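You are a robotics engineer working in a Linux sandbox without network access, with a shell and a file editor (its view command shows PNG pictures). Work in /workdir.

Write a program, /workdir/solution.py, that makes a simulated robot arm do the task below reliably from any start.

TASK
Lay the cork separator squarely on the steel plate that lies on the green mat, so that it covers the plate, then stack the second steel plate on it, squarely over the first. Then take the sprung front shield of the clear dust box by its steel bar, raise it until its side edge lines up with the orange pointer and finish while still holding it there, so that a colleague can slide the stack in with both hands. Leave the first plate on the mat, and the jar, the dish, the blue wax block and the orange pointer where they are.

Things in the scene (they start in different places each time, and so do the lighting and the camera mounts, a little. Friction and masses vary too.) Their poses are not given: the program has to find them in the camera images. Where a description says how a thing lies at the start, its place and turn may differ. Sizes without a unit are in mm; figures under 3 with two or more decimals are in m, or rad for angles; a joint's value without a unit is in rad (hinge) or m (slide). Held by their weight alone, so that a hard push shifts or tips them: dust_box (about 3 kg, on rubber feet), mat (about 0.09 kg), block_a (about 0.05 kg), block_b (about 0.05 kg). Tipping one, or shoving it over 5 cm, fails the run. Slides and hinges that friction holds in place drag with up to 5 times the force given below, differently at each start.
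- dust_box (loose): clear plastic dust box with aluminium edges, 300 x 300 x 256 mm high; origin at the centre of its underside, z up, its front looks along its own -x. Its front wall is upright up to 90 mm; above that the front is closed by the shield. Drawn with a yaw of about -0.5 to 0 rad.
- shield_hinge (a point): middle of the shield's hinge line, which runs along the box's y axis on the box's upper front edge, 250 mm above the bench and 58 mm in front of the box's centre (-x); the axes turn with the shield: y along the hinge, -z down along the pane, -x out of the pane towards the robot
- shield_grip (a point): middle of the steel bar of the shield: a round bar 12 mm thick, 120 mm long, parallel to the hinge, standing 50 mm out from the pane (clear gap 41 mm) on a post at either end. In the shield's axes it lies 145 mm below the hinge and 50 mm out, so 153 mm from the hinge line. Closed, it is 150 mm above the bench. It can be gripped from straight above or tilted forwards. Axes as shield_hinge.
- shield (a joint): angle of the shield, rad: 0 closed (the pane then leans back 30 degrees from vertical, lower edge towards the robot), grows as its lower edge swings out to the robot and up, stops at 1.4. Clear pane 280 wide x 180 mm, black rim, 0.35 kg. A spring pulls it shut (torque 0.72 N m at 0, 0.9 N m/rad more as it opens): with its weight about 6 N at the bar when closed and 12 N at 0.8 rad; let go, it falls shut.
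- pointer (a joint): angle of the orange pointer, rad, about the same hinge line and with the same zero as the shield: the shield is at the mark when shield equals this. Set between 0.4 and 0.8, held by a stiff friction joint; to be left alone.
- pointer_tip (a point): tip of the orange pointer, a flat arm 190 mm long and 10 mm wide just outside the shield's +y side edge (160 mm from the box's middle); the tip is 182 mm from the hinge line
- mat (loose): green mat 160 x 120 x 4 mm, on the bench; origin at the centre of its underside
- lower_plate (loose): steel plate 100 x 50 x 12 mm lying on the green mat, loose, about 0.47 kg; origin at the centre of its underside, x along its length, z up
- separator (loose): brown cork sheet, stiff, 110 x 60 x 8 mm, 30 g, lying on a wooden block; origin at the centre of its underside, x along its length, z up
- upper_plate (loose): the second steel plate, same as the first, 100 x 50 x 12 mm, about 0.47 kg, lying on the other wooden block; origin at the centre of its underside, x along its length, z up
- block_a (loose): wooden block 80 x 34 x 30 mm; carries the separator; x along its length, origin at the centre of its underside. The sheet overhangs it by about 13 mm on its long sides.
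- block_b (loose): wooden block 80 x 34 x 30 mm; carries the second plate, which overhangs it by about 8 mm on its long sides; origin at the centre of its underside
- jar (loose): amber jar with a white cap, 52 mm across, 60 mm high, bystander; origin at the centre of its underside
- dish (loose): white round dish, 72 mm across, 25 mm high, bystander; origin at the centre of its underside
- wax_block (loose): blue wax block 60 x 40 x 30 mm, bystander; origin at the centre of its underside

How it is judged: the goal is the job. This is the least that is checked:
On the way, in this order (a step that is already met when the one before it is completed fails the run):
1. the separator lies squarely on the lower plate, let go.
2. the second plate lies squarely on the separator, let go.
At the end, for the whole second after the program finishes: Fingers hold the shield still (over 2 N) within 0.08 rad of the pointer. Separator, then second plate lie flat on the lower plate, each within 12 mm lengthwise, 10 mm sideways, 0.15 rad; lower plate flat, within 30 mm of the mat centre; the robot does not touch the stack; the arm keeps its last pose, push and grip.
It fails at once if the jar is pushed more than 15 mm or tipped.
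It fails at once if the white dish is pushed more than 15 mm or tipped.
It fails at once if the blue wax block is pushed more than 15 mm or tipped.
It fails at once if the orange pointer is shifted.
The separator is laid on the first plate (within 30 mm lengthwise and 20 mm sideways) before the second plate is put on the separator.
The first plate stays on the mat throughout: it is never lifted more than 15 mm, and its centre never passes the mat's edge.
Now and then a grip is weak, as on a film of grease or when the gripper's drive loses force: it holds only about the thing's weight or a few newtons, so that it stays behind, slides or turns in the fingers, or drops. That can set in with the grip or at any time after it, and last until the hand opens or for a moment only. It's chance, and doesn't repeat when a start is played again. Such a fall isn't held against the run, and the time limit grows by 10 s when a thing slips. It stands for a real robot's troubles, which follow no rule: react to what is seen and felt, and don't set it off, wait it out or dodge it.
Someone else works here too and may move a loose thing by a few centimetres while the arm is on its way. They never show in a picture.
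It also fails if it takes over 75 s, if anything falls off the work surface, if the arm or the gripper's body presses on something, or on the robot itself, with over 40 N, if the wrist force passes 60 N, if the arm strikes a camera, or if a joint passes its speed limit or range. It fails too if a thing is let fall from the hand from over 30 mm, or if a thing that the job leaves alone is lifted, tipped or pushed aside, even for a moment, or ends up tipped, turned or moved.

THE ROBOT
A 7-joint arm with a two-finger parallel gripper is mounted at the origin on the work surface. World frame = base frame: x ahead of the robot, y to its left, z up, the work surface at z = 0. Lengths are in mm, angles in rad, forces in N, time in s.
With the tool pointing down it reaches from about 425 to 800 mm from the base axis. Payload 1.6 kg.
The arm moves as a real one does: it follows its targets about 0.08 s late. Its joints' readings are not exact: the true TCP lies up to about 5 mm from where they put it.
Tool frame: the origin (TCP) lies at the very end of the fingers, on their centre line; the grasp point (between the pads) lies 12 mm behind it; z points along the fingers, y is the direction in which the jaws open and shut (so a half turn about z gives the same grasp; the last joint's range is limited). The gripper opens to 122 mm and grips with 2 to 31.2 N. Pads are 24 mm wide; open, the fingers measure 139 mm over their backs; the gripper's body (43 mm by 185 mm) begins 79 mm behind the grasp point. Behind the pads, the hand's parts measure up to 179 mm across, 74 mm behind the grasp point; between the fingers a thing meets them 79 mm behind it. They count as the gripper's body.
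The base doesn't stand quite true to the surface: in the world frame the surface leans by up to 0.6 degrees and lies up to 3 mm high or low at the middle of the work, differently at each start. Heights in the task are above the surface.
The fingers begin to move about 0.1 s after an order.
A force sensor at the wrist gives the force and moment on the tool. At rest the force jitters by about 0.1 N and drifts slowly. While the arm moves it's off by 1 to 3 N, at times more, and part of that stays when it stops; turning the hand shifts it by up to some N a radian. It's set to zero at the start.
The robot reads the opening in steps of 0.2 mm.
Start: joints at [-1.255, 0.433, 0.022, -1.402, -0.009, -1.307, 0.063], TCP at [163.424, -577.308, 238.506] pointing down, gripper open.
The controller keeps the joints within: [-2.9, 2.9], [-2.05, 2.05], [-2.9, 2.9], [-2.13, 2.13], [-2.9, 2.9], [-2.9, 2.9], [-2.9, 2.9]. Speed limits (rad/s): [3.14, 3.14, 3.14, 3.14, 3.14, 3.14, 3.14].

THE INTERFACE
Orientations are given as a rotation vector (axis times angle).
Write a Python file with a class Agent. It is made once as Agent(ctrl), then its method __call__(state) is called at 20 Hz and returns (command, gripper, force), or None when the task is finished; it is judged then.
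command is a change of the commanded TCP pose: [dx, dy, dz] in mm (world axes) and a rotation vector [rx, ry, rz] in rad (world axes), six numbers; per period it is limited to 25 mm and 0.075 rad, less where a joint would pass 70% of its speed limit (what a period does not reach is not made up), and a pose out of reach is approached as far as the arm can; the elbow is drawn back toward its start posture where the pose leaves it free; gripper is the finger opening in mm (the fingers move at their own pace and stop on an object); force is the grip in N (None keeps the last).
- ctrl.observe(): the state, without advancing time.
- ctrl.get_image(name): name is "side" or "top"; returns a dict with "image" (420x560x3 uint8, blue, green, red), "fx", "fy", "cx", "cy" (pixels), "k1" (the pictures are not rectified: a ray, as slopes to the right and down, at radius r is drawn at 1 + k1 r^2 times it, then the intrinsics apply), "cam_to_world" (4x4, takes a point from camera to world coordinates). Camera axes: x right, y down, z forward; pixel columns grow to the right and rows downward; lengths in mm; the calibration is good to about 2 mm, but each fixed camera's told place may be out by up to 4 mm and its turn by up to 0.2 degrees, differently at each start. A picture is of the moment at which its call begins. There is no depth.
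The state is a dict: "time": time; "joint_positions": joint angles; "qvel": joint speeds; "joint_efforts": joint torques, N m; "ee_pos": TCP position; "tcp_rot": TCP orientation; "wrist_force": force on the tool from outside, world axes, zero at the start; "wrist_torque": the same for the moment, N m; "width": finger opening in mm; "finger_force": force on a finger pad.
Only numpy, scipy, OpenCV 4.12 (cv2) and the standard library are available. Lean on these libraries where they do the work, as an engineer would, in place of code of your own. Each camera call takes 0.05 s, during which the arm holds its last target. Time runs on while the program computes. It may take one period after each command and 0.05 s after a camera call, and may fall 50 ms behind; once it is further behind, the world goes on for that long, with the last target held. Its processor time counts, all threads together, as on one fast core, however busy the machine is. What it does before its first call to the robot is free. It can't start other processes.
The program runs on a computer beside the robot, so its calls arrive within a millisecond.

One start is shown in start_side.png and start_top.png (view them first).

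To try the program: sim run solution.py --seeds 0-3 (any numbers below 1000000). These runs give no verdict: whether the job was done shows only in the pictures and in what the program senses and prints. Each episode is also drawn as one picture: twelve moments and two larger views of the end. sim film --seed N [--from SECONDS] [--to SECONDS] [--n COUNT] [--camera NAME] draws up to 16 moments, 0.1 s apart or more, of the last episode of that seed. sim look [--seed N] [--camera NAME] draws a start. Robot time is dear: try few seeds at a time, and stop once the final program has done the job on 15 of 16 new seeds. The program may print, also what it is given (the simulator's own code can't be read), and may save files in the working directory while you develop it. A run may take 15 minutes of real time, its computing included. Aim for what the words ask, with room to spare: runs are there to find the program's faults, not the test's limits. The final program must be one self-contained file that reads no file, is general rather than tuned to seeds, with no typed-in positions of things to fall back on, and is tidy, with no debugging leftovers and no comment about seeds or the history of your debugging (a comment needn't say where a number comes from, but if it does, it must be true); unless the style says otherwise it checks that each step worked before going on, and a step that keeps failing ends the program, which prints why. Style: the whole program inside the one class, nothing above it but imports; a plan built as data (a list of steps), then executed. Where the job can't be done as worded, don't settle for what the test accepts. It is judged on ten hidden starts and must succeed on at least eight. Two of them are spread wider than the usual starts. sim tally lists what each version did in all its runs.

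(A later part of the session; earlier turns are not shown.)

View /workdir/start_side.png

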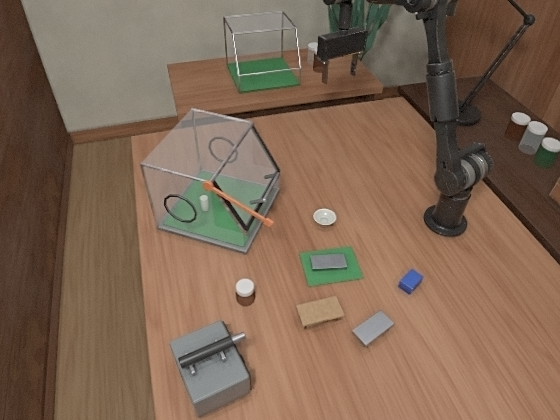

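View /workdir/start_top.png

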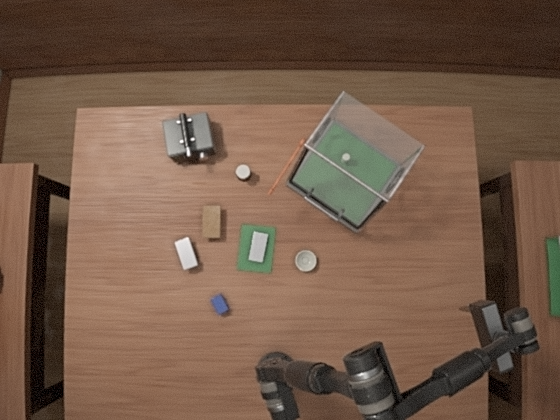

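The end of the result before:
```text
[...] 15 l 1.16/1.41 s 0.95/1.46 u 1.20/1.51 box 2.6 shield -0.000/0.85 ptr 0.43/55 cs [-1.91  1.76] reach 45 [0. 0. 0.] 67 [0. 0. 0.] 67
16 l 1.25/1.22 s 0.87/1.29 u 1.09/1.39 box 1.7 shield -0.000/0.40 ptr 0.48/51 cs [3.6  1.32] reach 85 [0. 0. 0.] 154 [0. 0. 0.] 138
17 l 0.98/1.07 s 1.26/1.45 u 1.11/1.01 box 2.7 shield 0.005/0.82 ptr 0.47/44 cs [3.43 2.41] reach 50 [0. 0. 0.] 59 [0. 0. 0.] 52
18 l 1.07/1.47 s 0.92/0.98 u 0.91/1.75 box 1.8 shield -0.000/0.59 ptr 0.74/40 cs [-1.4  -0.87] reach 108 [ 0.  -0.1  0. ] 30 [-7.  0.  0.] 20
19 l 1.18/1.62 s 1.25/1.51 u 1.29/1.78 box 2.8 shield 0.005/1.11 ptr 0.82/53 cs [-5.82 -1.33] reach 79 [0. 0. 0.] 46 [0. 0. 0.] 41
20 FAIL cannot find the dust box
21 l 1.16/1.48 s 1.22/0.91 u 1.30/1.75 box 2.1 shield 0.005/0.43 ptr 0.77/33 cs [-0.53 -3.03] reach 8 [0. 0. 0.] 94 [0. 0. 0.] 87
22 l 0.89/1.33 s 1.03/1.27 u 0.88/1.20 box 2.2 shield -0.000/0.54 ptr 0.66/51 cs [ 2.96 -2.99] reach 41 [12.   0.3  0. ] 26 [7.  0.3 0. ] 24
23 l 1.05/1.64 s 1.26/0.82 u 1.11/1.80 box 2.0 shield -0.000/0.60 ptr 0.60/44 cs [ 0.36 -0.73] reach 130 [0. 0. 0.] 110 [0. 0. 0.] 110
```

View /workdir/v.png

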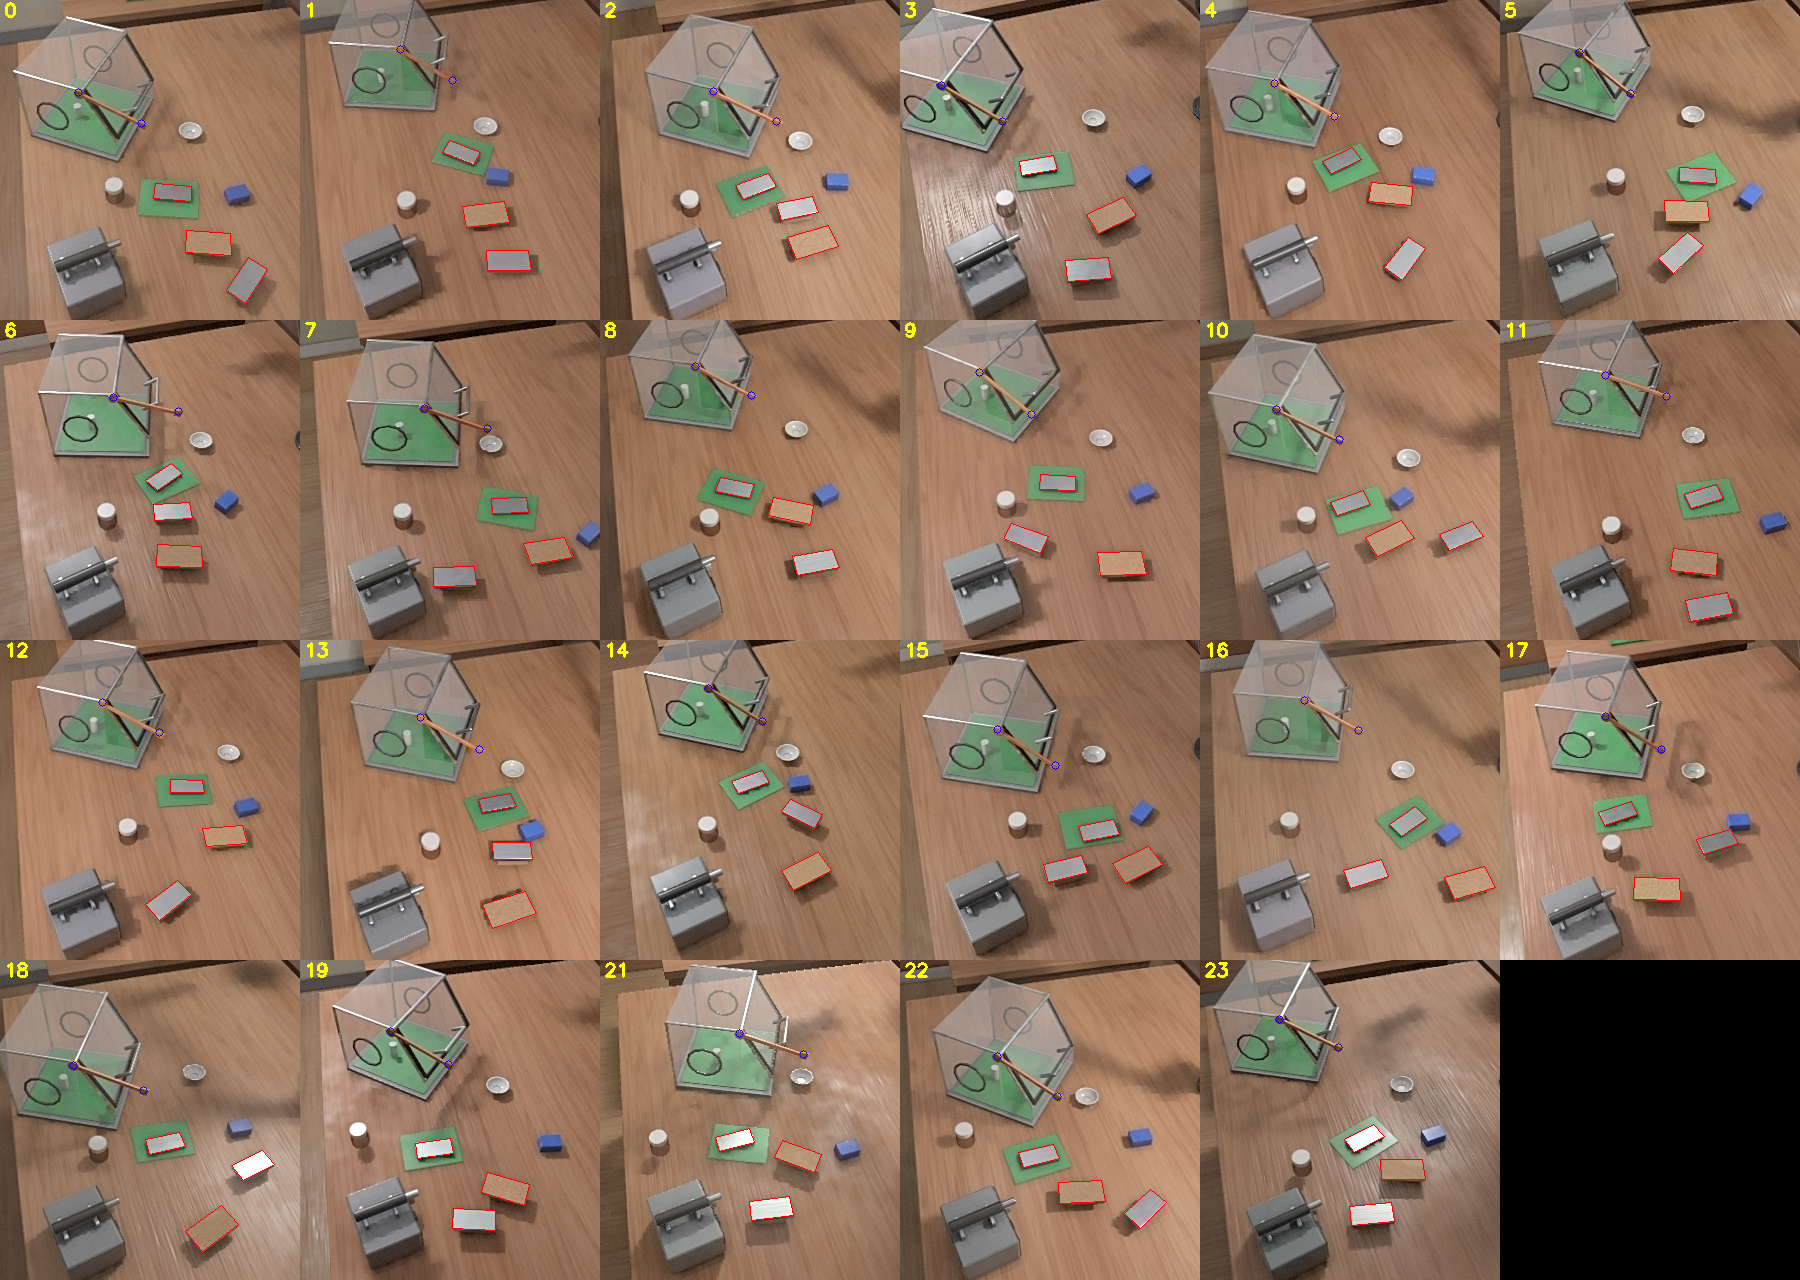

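```bash
cd /workdir && cat > t20.py <<'E'
from rp import *
import glob
d=pickle.load(open(sorted(glob.glob('data2/*.pkl'))[20],'rb'))
class C:
    def get_image(s,n): return d[n]
A=Agent(C()); A.state=d['st']; A.wait=lambda t:iter(())
try: list(A.survey())
except A.Failure as e: print(e)
V=A.look(); print(A.find_box(V)); print(A.green_patches(V[0],16)); print(A.green_patches(V[1],16))
g=lambda v,l,k=1:cv2.cvtColor(np.uint8(255*(k*v[l]).clip(0,1)),8)
cv2.imwrite('v.png',np.vstack([np.hstack([d[v['name']]['image'],g(v,'green'),g(v,'floor',5)]) for v in V]))
E
python3 t20.py
```

View /workdir/v.png

```text
cannot find the dust box
(array([ 734.5 , -434.96,    0.  ,   -0.25,    0.  ,    0.  ]), np.float64(0.37635800407992465))
[(array([ 610.4, -404.8]), 27878.39447666984, np.float64(1.2490457207486465)), (array([ 745.49, -448.7 ]), 31049.225798987318, np.float64(1.2662854277491653))]
[(array([ 552., -428.]), 1536.0, np.float64(1.5707963267948966)), (array([ 675.52, -420.94]), 79560.13584560528, np.float64(1.262743689815469))]
```

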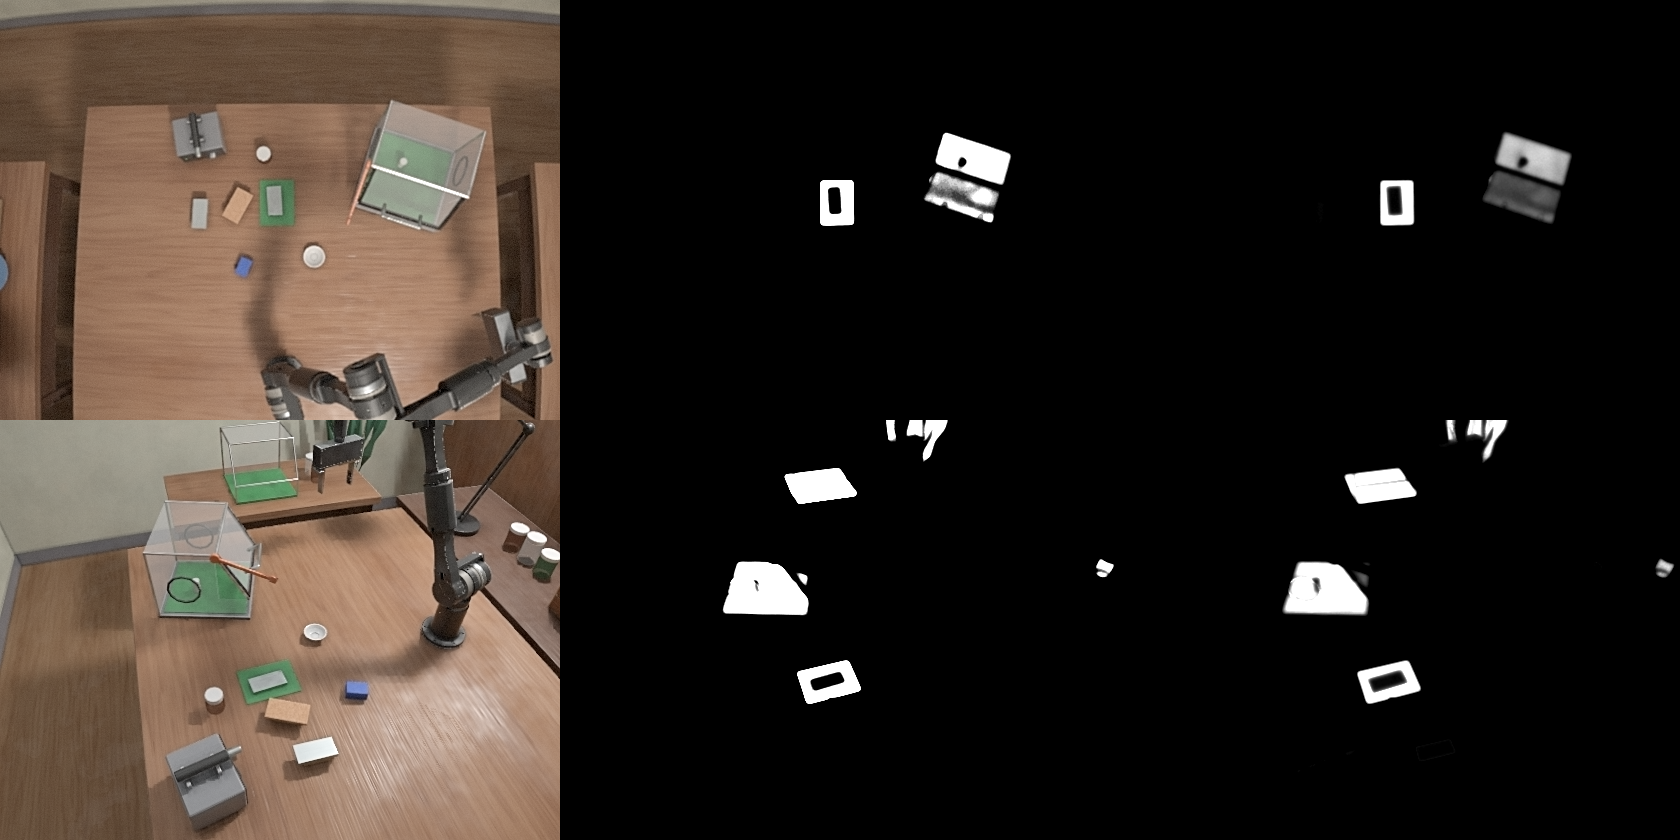

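```bash
cd /workdir && python3 - <<'E'
from ed import *
rep("""        patches = self.green_patches(views[0], 16)
        self.require(patches, "cannot see the dust box")
        middle, _, yaw = max(patches, key=lambda patch: patch[1])
        floor, _ = self.fit_box(views, self.flat_pose(middle, 0, yaw), 0)
""","""        starts = [self.flat_pose(middle, 0, yaw) for view in views
                  for middle, _, yaw in self.green_patches(view, 32, (2 * self.FLOOR_HALF) ** 2)[:1]]
        self.require(starts, "cannot see the dust box")
        floor, _ = max((self.fit_box(views, start, 0) for start in starts), key=lambda fit: fit[1])
""")
rep("""    def green_patches(self, view, bridge):
        \"\"\"Centre, area and yaw of the green patches on the bench, joined over gaps of `bridge` mm.\"\"\"
""","""    def green_patches(self, view, bridge, area):
        \"\"\"Centre, area and yaw of green patches, joined over gaps of `bridge` mm; nearest in area first.\"\"\"
""")
rep("""        return patches
""","""        return sorted(patches, key=lambda patch: abs(np.log((patch[1] + 1) / area)))
""")
block("""        patches = self.green_patches(views[0], 0)""","""        for view, pose in zip(views, (top, side))""","""        fits = []
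        for middle, _, _ in self.green_patches(views[0], 0, np.prod(self.SHAPES["mat"][:2]))[:3]:
            top, top_score, _ = self.find(views[:1], "mat", middle, 4, 40, 1)
            side, side_score, _ = self.find(views[1:], "mat", top, 4, 20, 1, yaws=[top[3]])
            fits.append((top, side, (top_score + side_score) / 2))
        top, side, score = max(fits, key=lambda fit: fit[2], default=(None, None, 0))
        self.require(score > 0.3, "cannot find the mat")
""")
save()
E
cat > t21.py <<'E'
from rp import *
import glob,time
D=[(pickle.load(open(f,'rb')),None) for f in sorted(glob.glob('data2/*.pkl'))]+[(d,p) for d,p,_ in pickle.load(open('data/starts.pk','rb'))]
for tag in ('586_-10','639_-16'):
    A,V,d=next(replay(tag)); D.append((d|{'st':A.state},A.poses))
for i,(d,p) in enumerate(D):
    class C:
        def get_image(s,n): return d[n]
    A=Agent(C()); A.state=d['st']; A.wait=lambda t:iter(()); log=[]; f=A.find; fb=A.fit_box; bl=[]
    def F(v,n,*a,**k):
        r=f(v,n,*a,**k)
        if n=='mat': log.append(r[1])
        return r
    def B(*a):
        r=fb(*a); bl.append(r[1]); return r
    A.find=F; A.fit_box=B; t=time.time(); list(A.survey())
    print(i,'%.2fs'%(time.time()-t),np.array(log).reshape(-1,2).mean(1),np.array(bl),'' if p is None else '%.1f %.1f'%(np.abs(A.poses['box']-p['box']).max(),np.abs(A.poses['mat']-p['mat'])[:2].max()))
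E
python3 t21.py; awk 'length>120' solution.py
```

```text
0 0.99s [0.79 0.31] [1.02 1.03 1.39 2.4  2.34] 
1 1.04s [0.72 0.48 0.38] [0.85 0.85 0.89 2.14 1.89] 
2 0.91s [0.59 0.21 0.28] [0.75 0.75 0.89 1.95 2.15] 
3 0.84s [0.71 0.29] [0.78 0.78 1.29 2.33 2.78] 
4 1.02s [0.83 0.19] [0.81 0.81 0.91 2.18 2.14] 
5 1.06s [0.8  0.25] [0.84 0.84 1.06 1.96 1.98] 
6 1.14s [0.7  0.5  0.34] [0.94 0.94 0.91 2.12 2.52] 
7 1.14s [0.75 0.37 0.49] [1.01 1.01 0.9  2.34 2.59] 
8 1.10s [0.78 0.37 0.39] [0.76 0.76 0.78 1.9  1.96] 
9 1.09s [0.72 0.2 ] [0.83 0.83 1.06 2.02 2.13] 
10 1.05s [0.73 0.39 0.33] [0.9  0.9  1.03 1.94 1.92] 
11 0.99s [0.82 0.44 0.37] [0.96 0.96 0.92 2.4  2.21] 
12 1.09s [0.7  0.42 0.4 ] [0.92 0.92 1.05 2.28 2.16] 
13 1.06s [0.71 0.38 0.36] [0.76 0.76 0.81 1.9  1.95] 
14 1.07s [0.84 0.29] [0.98 0.98 1.   2.52 2.46] 
15 1.05s [0.7  0.28] [0.96 0.96 1.07 2.57 2.65] 
16 1.03s [0.7  0.43 0.36] [0.72 0.72 0.72 1.69 1.53] 
17 1.04s [0.79 0.6  0.47] [1.14 1.14 1.1  2.69 2.71] 
18 1.05s [0.69 0.27 0.36] [0.8  0.8  0.96 1.83 1.95] 
19 1.00s [0.82 0.27] [1.   1.   1.49 2.81 3.18] 
20 0.95s [0.74 0.2  0.45] [0.7  0.7  0.65 1.79 1.74] 
21 0.87s [0.85 0.3 ] [1.03 1.03 0.93 2.1  1.8 ] 
22 0.88s [0.71 0.23] [0.97 0.97 1.19 2.16 2.15] 
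23 1.00s [0.71 0.32] [0.74 0.74 0.75 1.97 2.17] 
24 1.13s [0.76 0.3  0.27] [0.83 0.34 1.07 2.2  2.3 ] 0.4 0.0
25 0.99s [0.81 0.22] [0.86 0.86 0.84 1.85 1.74] 0.1 0.0
26 1.06s [0.79 0.22 0.26] [0.73 0.73 1.05 2.   1.92] 0.2 0.1
27 1.10s [0.73 0.19 0.23] [0.85 0.85 1.15 2.15 2.2 ] 0.0 0.0
28 1.09s [0.87 0.21] [0.94 0.94 1.12 2.28 2.22] 0.2 0.0
29 1.15s [0.88 0.33] [1.   1.   1.04 2.22 1.99] 0.1 0.0
30 1.18s [0.76 0.36 0.32] [0.82 0.82 1.07 2.02 2.36] 0.0 0.0
31 1.15s [0.88 0.3 ] [1.05 1.05 1.23 2.43 2.12] 0.1 0.1
32 1.18s [0.77 0.46 0.39] [0.79 0.79 0.71 1.97 1.86] 0.0 0.0
33 1.20s [0.75 0.26] [0.9  0.9  0.93 2.04 1.77] 0.0 0.0
34 1.15s [0.85 0.29] [0.97 0.97 1.32 2.72 2.65] 0.1 0.0
35 1.16s [0.74 0.15] [0.87 0.87 1.11 1.9  1.59] 0.2 0.0
36 1.17s [0.62 0.14] [0.91 0.91 1.13 2.1  2.19] 0.0 0.0
37 1.13s [0.86 0.28] [1.2  1.2  1.17 2.72 2.57] 0.1 0.0
38 1.14s [0.67 0.42 0.32] [0.98 0.98 1.23 2.47 3.  ] 0.2 0.0
39 1.11s [0.67 0.16] [0.91 0.92 1.16 2.28 2.24] 0.1 0.0
40 1.12s [0.86 0.32] [0.86 0.86 0.95 2.   1.99] 0.6 0.0
41 1.06s [0.65 0.28] [0.96 0.96 1.43 2.52 2.67] 0.1 0.0
42 1.05s [0.77 0.22] [1.   1.   1.37 2.3  2.3 ] 0.1 0.0
43 1.07s [0.77 0.26] [0.88 0.88 0.95 1.93 2.  ] 0.1 0.0
44 1.16s [0.65 0.28 0.28] [0.9  0.9  1.29 2.24 2.52] 0.1 0.0
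45 1.16s [0.78 0.28] [1.   1.   1.37 2.74 3.03] 0.1 0.0
46 1.15s [0.81 0.36] [0.92 0.92 0.95 2.16 1.76] 0.1 0.0
47 1.16s [0.75 0.26] [0.91 0.91 0.93 2.03 1.8 ] 0.1 0.0
48 1.22s [0.63 0.32 0.38] [0.88 0.88 0.92 2.08 1.93] 0.0 0.0
49 1.13s [0.7  0.22] [0.96 0.96 1.27 2.1  1.99] 0.1 0.0
50 1.13s [0.85 0.35] [0.94 0.94 1.   2.41 2.27] 0.1 0.0
51 1.16s [0.66 0.49 0.5 ] [0.74 0.74 0.72 2.24 2.18] 0.2 0.0
```

```bash
cd /workdir && python3 - <<'E'
from ed import *
rep("""        fits = []
        for middle, _, _ in self.green_patches(views[0], 0, np.prod(self.SHAPES["mat"][:2]))[:3]:""","""        fits, mat_area = [], np.prod(self.SHAPES["mat"][:2])
        for middle, area, _ in self.green_patches(views[0], 0, mat_area)[:3]:""")
rep("(top_score + side_score) / 2))","(top_score + side_score) / 2 * min(area, mat_area) / max(area, mat_area)))")
save()
E
python3 t21.py | awk '{print $(NF-1),$NF}' | tail -28 | sort | uniq -c; awk 'length>120' solution.py; sim run solution.py --seeds 500-507 2>&1 | grep -v "drawn"; ls pics | grep '_50[0-7]'
```

```text
      6 0.0 0.0
     14 0.1 0.0
      1 0.1 0.1
      4 0.2 0.0
      1 0.2 0.1
      1 0.4 0.0
      1 0.6 0.0
seed 500: ran (47.58 s, 1.88 s of it while the program computed)
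  peaks (forces smoothed over 0.04 s; joint_speed as a share of its limit): {'wrist_N': 10.55, 'joint_speed': 0.52}
  printed:
    The stack is built and the shield is held at the pointer.
seed 501: ran (44.24 s, 1.39 s of it while the program computed)
  peaks (forces smoothed over 0.04 s; joint_speed as a share of its limit): {'wrist_N': 11.69, 'joint_speed': 0.56}
  printed:
    The stack is built and the shield is held at the pointer.
seed 502: ran (43.02 s, 1.42 s of it while the program computed)
  peaks (forces smoothed over 0.04 s; joint_speed as a share of its limit): {'wrist_N': 11.33, 'joint_speed': 0.55}
  printed:
    The stack is built and the shield is held at the pointer.
seed 503: ran (45.55 s, 1.65 s of it while the program computed)
  peaks (forces smoothed over 0.04 s; joint_speed as a share of its limit): {'wrist_N': 11.38, 'joint_speed': 0.55}
  printed:
    The stack is built and the shield is held at the pointer.
seed 504: ran (48.61 s, 1.86 s of it while the program computed)
  peaks (forces smoothed over 0.04 s; joint_speed as a share of its limit): {'wrist_N': 10.4, 'joint_speed': 0.3}
  printed:
    The stack is built and the shield is held at the pointer.
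seed 505: ran (49.58 s, 1.38 s of it while the program computed)
  peaks (forces smoothed over 0.04 s; joint_speed as a share of its limit): {'wrist_N': 11.15, 'joint_speed': 0.52}
  printed:
    The stack is built and the shield is held at the pointer.
seed 506: ran (45.37 s, 1.37 s of it while the program computed)
  peaks (forces smoothed over 0.04 s; joint_speed as a share of its limit): {'wrist_N': 10.06, 'joint_speed': 0.49}
  printed:
    The stack is built and the shield is held at the pointer.
seed 507: ran (44.04 s, 1.34 s of it while the program computed)
  peaks (forces smoothed over 0.04 s; joint_speed as a share of its limit): {'wrist_N': 9.38, 'joint_speed': 0.56}
  printed:
    The stack is built and the shield is held at the pointer.
8 run
film_124_500.png
film_124_501.png
film_124_502.png
film_124_503.png
film_124_504.png
film_124_505.png
film_124_506.png
film_124_507.png
```

```bash
cd /workdir && cat > ends.py <<'E'
import cv2,sys,glob,numpy as np
T=[]
for s in range(int(sys.argv[1]),int(sys.argv[2])+1):
    im=cv2.imread(sorted(glob.glob('pics/film_*_%d.png'%s))[-1])
    a=cv2.resize(im[30:210,70:250],(340,340),interpolation=cv2.INTER_CUBIC); b=im[750:1110,740:1100]; b=cv2.resize(b,(500,500),interpolation=cv2.INTER_CUBIC)
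    c=cv2.resize(im[800:1000,170:470],(340,160*1+0),interpolation=cv2.INTER_CUBIC)
    t=np.hstack([np.vstack([a,c]),b]); cv2.putText(t,str(s),(4,22),0,.8,(0,255,255),2); T.append(t)
cv2.imwrite('v.png',np.vstack([np.hstack(T[k:k+2]) for k in range(0,len(T),2)]))
E
python3 ends.py 500 507; sim run solution.py --seeds 508-515 2>&1 | grep -v "drawn"
```

View /workdir/v.png

```text
seed 508: ran (57.72 s, 1.72 s of it while the program computed)
  peaks (forces smoothed over 0.04 s; joint_speed as a share of its limit): {'wrist_N': 8.9, 'joint_speed': 0.47}
  printed:
    26.8 s, pick plate: the upper_plate slipped out of the fingers
    The stack is built and the shield is held at the pointer.
seed 509: ran (54.9 s, 1.75 s of it while the program computed)
  peaks (forces smoothed over 0.04 s; joint_speed as a share of its limit): {'wrist_N': 12.94, 'joint_speed': 0.72}
  printed:
    The stack is built and the shield is held at the pointer.
seed 510: ran (50.33 s, 1.68 s of it while the program computed)
  peaks (forces smoothed over 0.04 s; joint_speed as a share of its limit): {'wrist_N': 8.71, 'joint_speed': 0.58}
  printed:
    The stack is built and the shield is held at the pointer.
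seed 511: ran (45.58 s, 1.48 s of it while the program computed)
  peaks (forces smoothed over 0.04 s; joint_speed as a share of its limit): {'wrist_N': 10.46, 'joint_speed': 0.56}
  printed:
    The stack is built and the shield is held at the pointer.
seed 512: ran (62.11 s, 2.11 s of it while the program computed)
  peaks (forces smoothed over 0.04 s; joint_speed as a share of its limit): {'wrist_N': 9.26, 'joint_speed': 0.46}
  printed:
    27.1 s, pick plate: the upper_plate slipped out of the fingers
    The stack is built and the shield is held at the pointer.
seed 513: ran (43.83 s, 1.38 s of it while the program computed)
  peaks (forces smoothed over 0.04 s; joint_speed as a share of its limit): {'wrist_N': 11.2, 'joint_speed': 0.49}
  printed:
    The stack is built and the shield is held at the pointer.
seed 514: ran (45.23 s, 1.28 s of it while the program computed)
  peaks (forces smoothed over 0.04 s; joint_speed as a share of its limit): {'wrist_N': 9.47, 'joint_speed': 0.48}
  printed:
    The stack is built and the shield is held at the pointer.
seed 515: ran (43.87 s, 1.32 s of it while the program computed)
  peaks (forces smoothed over 0.04 s; joint_speed as a share of its limit): {'wrist_N': 13.29, 'joint_speed': 0.5}
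  printed:
    The stack is built and the shield is held at the pointer.
8 run
```

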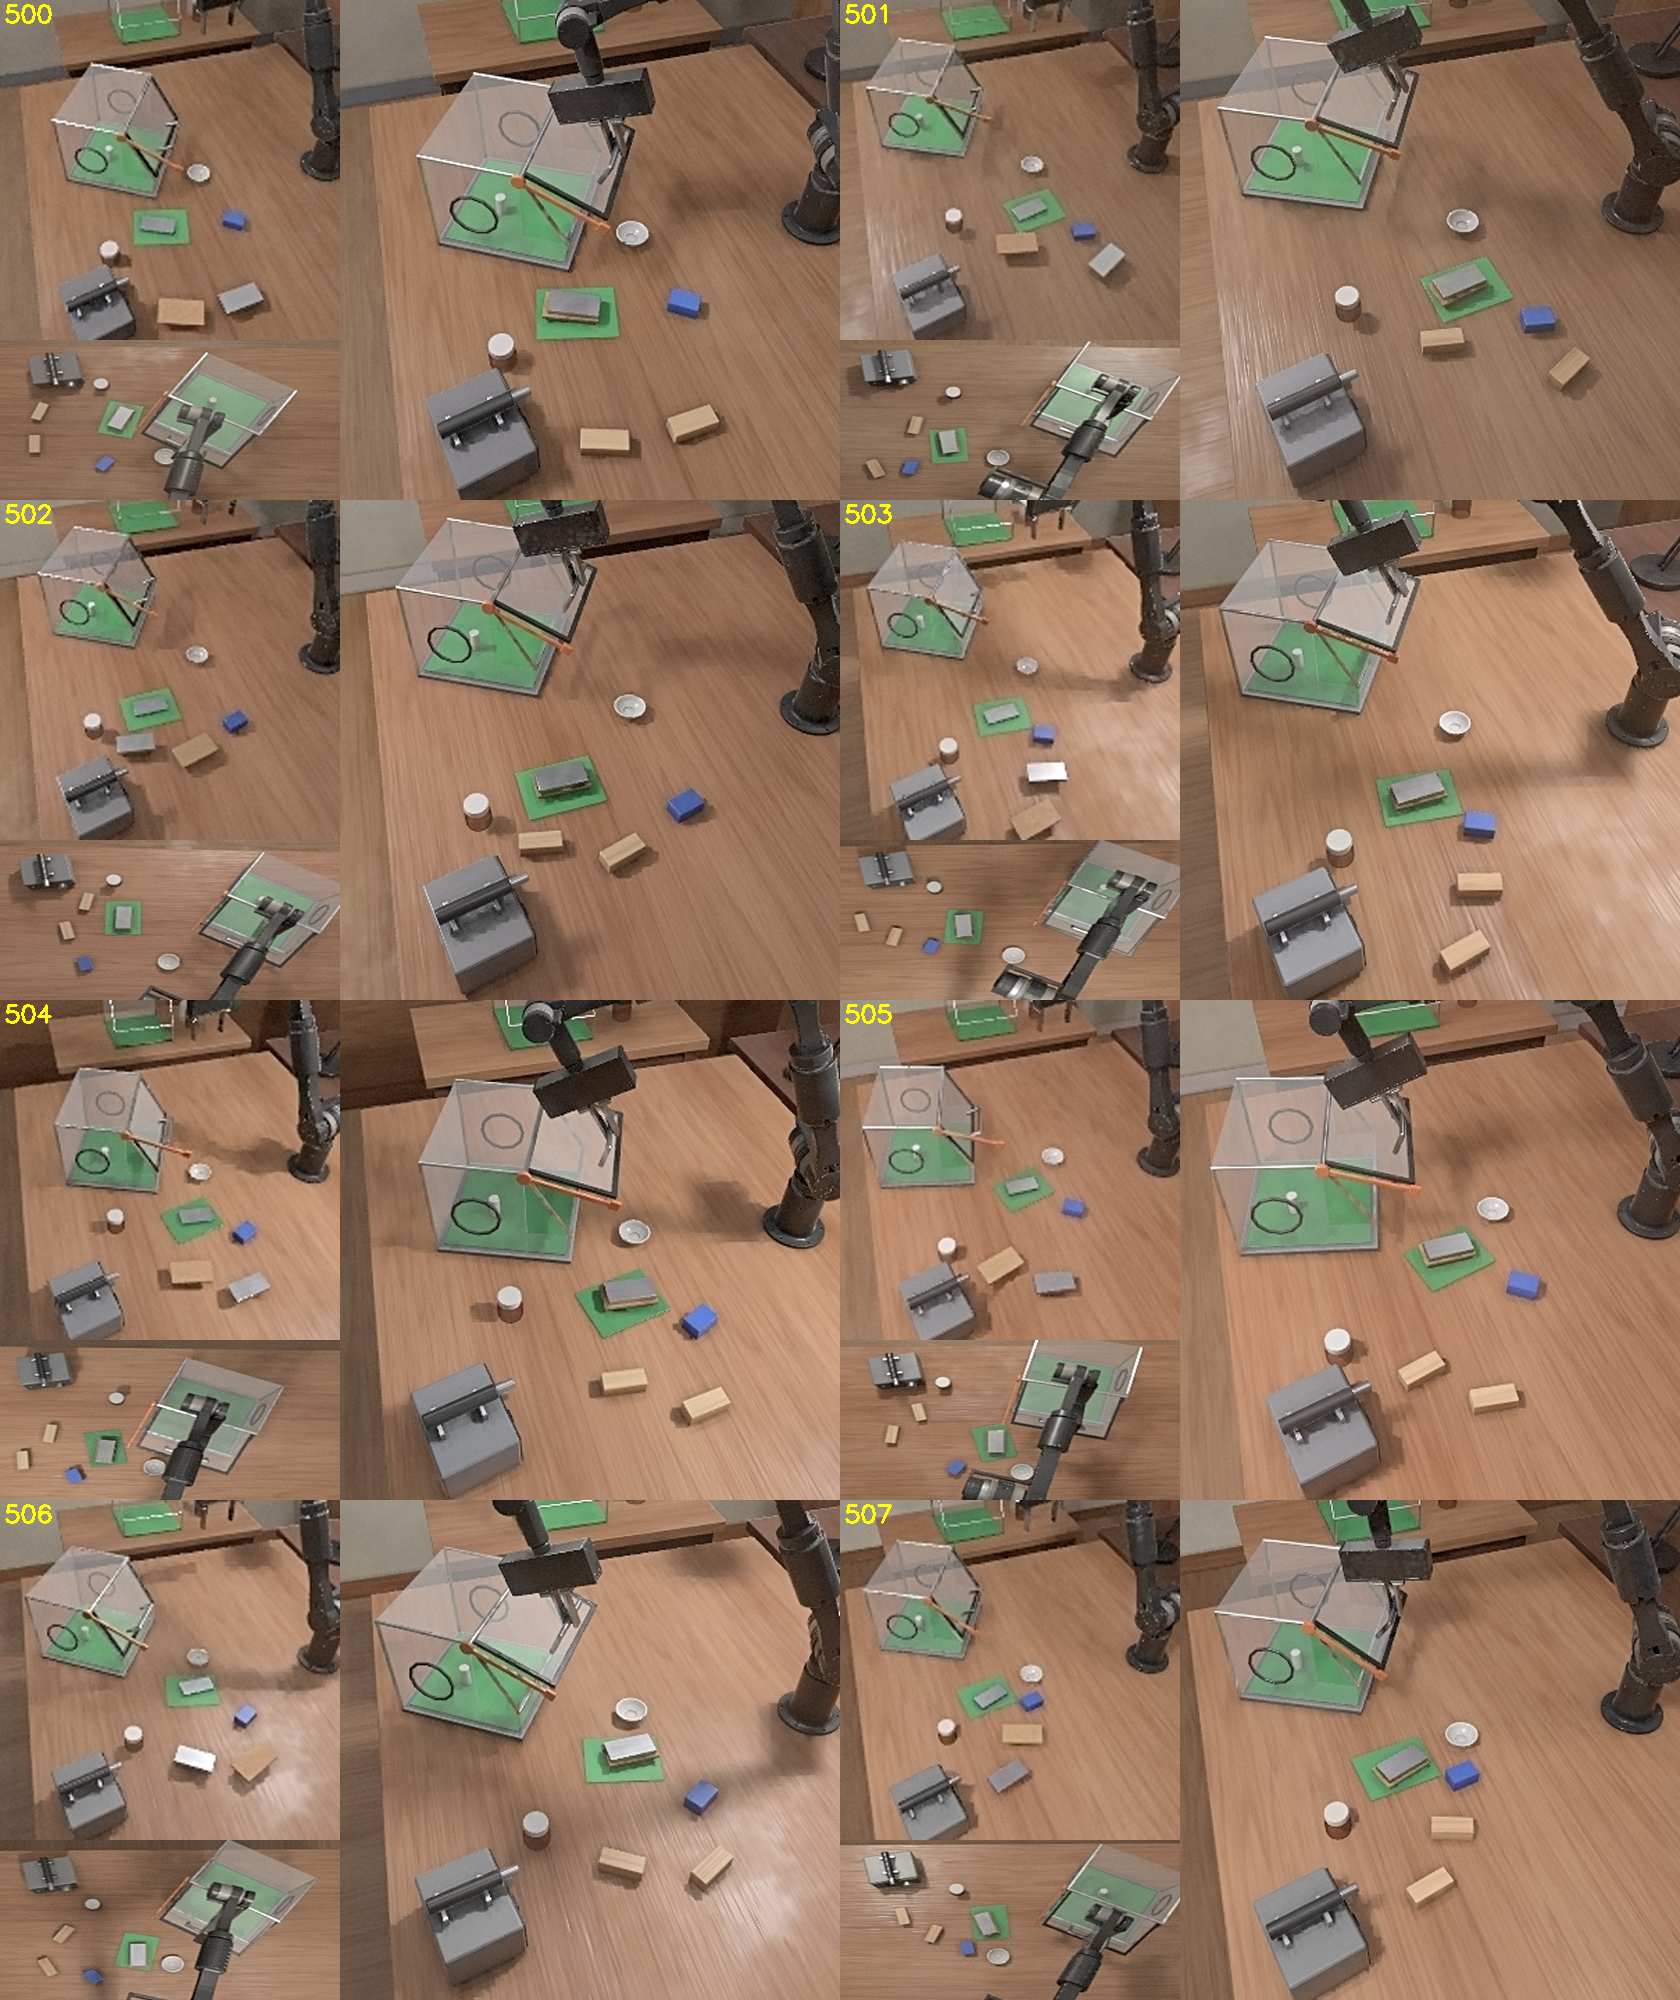

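```bash
cd /workdir && python3 ends.py 508 515; python3 - <<'E'
import cv2,glob,numpy as np
T=[]
for s in range(500,516):
    im=cv2.imread(sorted(glob.glob('pics/film_*_%d.png'%s))[-1])
    a,b=im[45:220,70:240],im[495:670,970:1140]
    t=cv2.resize(np.clip(128+(b.astype(int)-a)*1.5,0,255).astype('u1'),(408,420),interpolation=cv2.INTER_CUBIC); cv2.putText(t,str(s),(4,22),0,.8,(0,255,255),2); T.append(t)
cv2.imwrite('v2.png',np.vstack([np.hstack(T[k:k+4]) for k in range(0,16,4)]))
E
sim tally | tail -25; md5sum solution.py; head -5 solution.py; wc -l solution.py
```

View /workdir/v.png

View /workdir/v2.png

```text
versions 1-9: 54 runs
version 10, solution.py: 8 runs, on seeds 100-107; peak wrist force 13 N, highest fall 6 mm, largest shift of a thing to be left alone 5 mm
version 11, dev.py: 1 runs, on seeds 102; peak wrist force 17 N, highest fall 0 mm, largest shift of a thing to be left alone 90 mm
version 12, dev.py: 3 runs, on seeds 5,11,102; peak wrist force 10 N, highest fall 0 mm, largest shift of a thing to be left alone 4 mm
version 13, solution.py: 9 runs, on seeds 5,200-207; peak wrist force 12 N, highest fall 3 mm, largest shift of a thing to be left alone 5 mm
version 14, dev.py: 2 runs, on seeds 5,201; peak wrist force 11 N, highest fall 0 mm, largest shift of a thing to be left alone 5 mm
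version 15, solution.py: 1 runs, on seeds 201; peak wrist force 12 N, highest fall 0 mm, largest shift of a thing to be left alone 5 mm
version 16, dev.py: 2 runs, on seeds 6,8; peak wrist force 13 N, highest fall 0 mm, largest shift of a thing to be left alone 2 mm
version 17, dev.py: 2 runs, on seeds 6,8; peak wrist force 10 N, highest fall 44 mm, largest shift of a thing to be left alone 2 mm
version 18, solution.py: 8 runs, on seeds 300-307; peak wrist force 13 N, highest fall 0 mm, largest shift of a thing to be left alone 4 mm
version 19, dev.py: 2 runs, on seeds 301,305; peak wrist force 13 N, highest fall 0 mm, largest shift of a thing to be left alone 4 mm
version 20, cap2.py: 24 runs, on seeds 400-423; peak wrist force 2 N, highest fall 0 mm, largest shift of a thing to be left alone 0 mm
version 21, solution.py as it stands: 16 runs, on seeds 500-515; peak wrist force 13 N, highest fall 0 mm, largest shift of a thing to be left alone 6 mm
21afb87ee8c18f5f264f9911660393fa  solution.py
import cv2
import numpy as np
from scipy.optimize import minimize
from scipy.spatial.transform import Rotation

1045 solution.py
```

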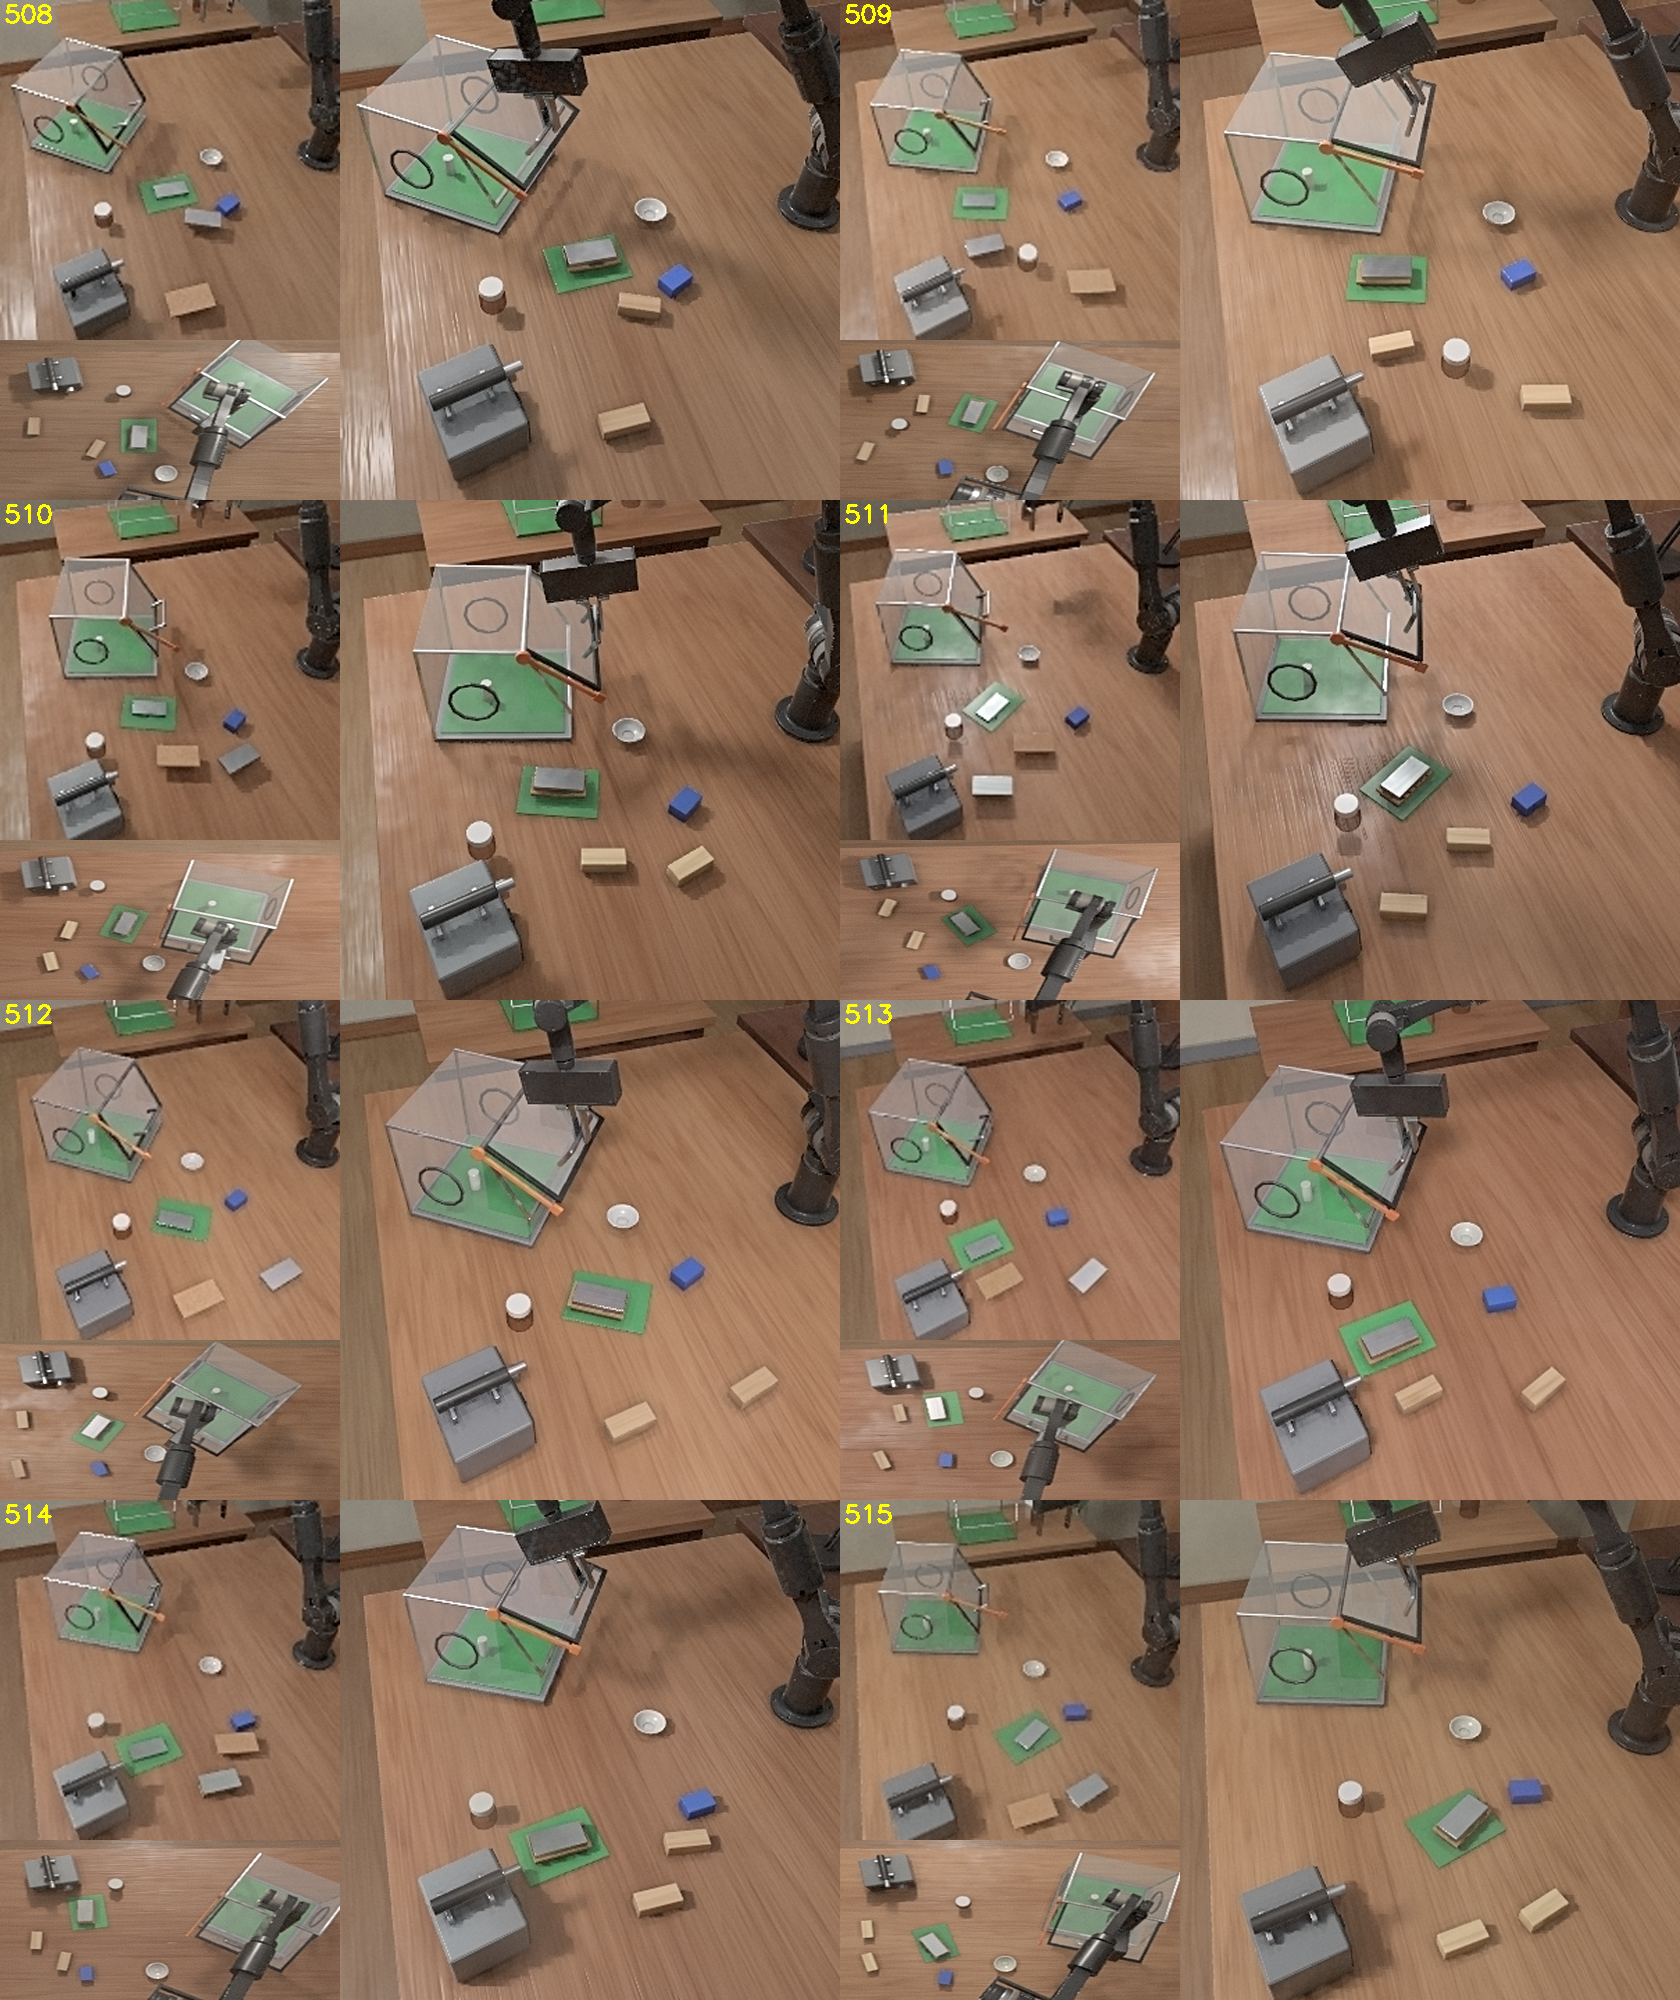

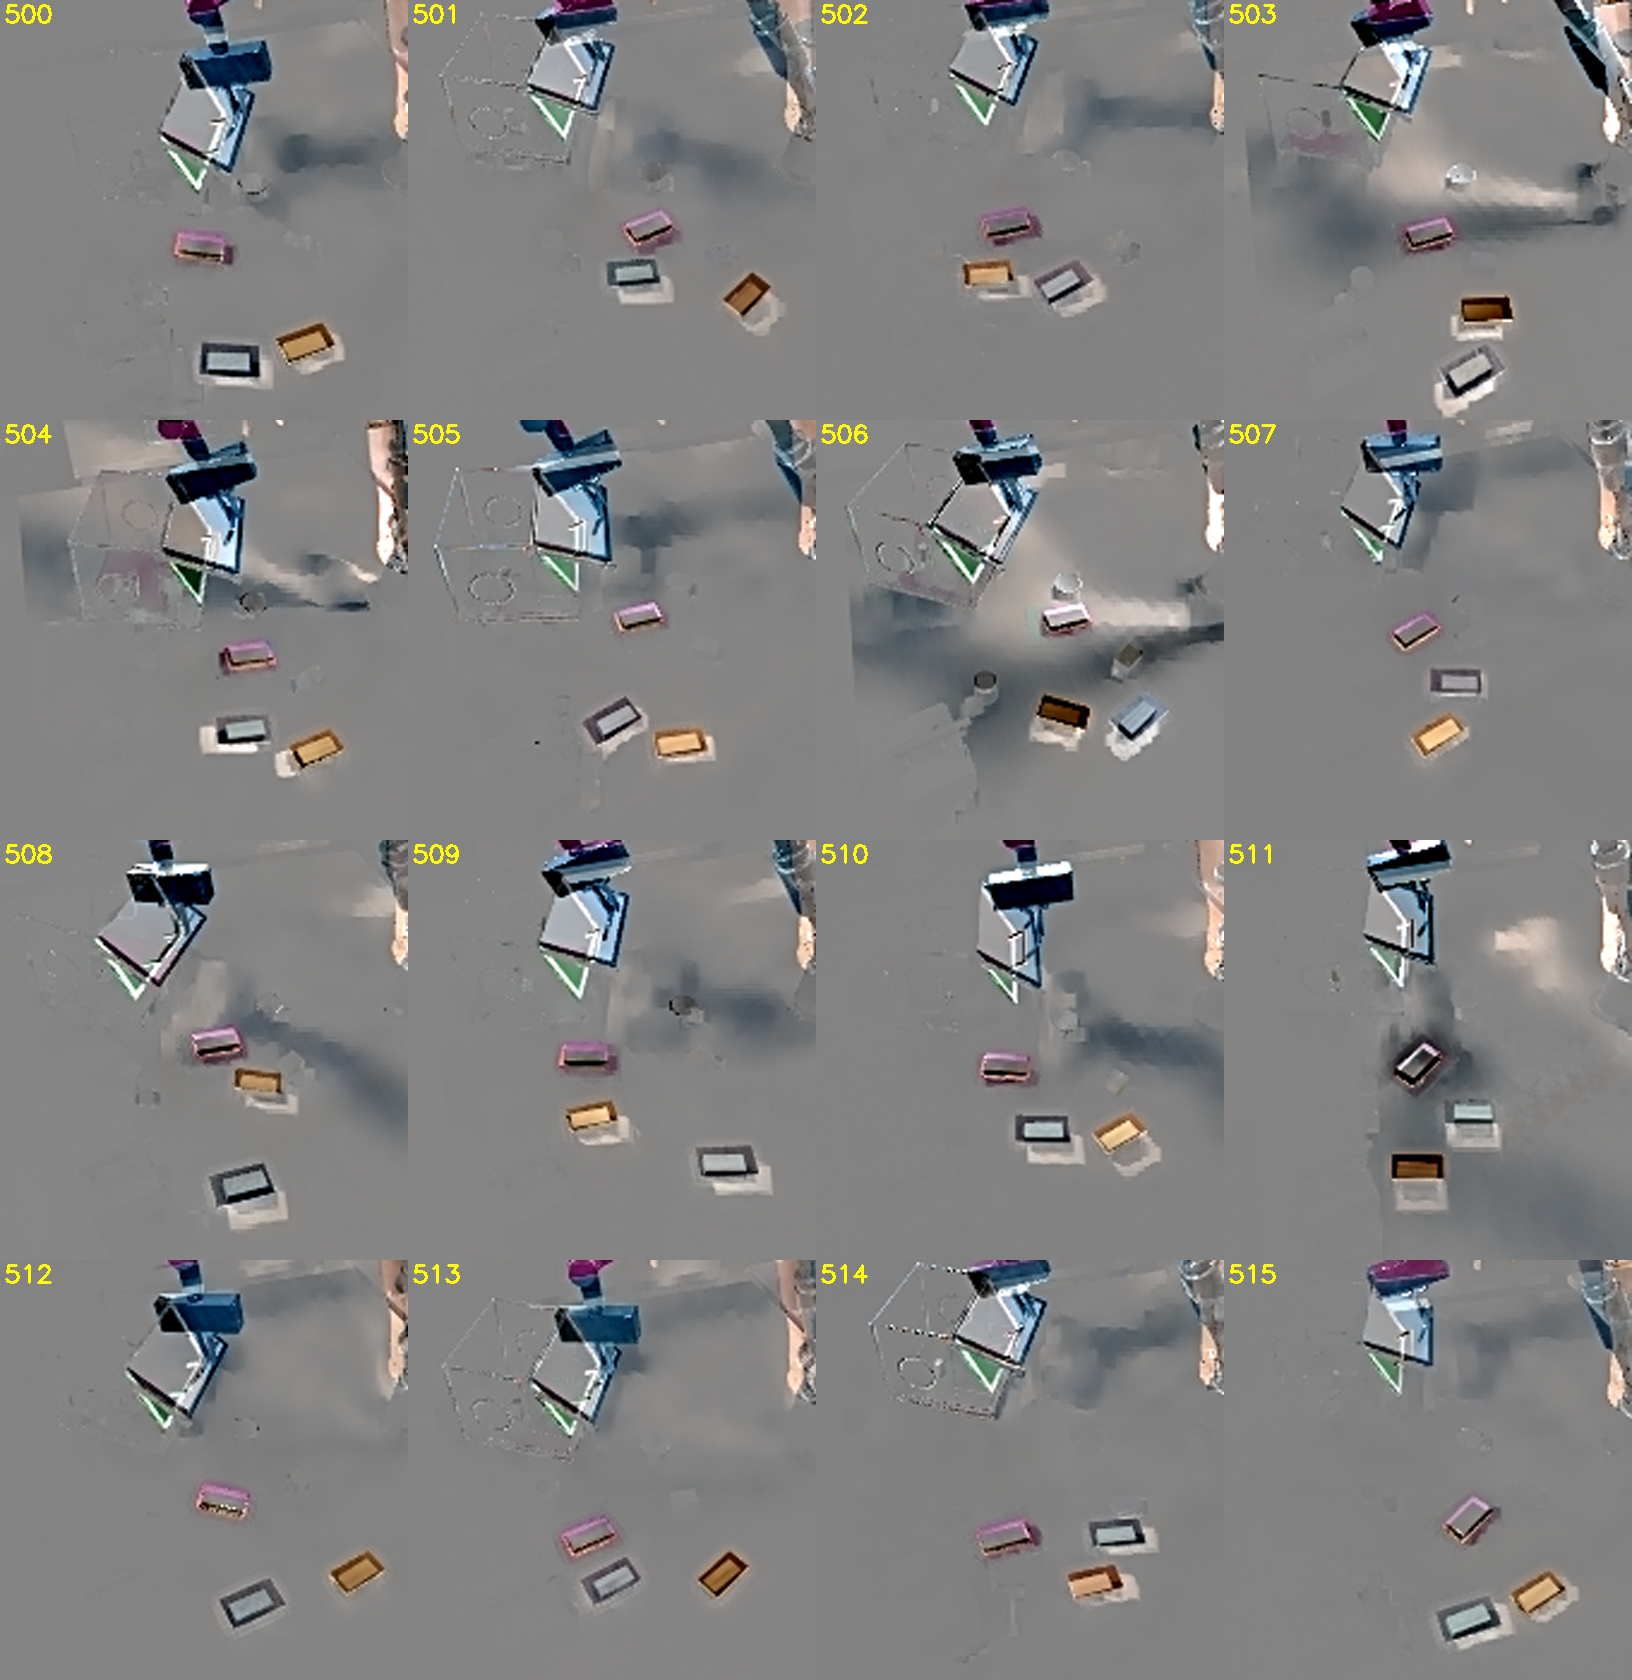

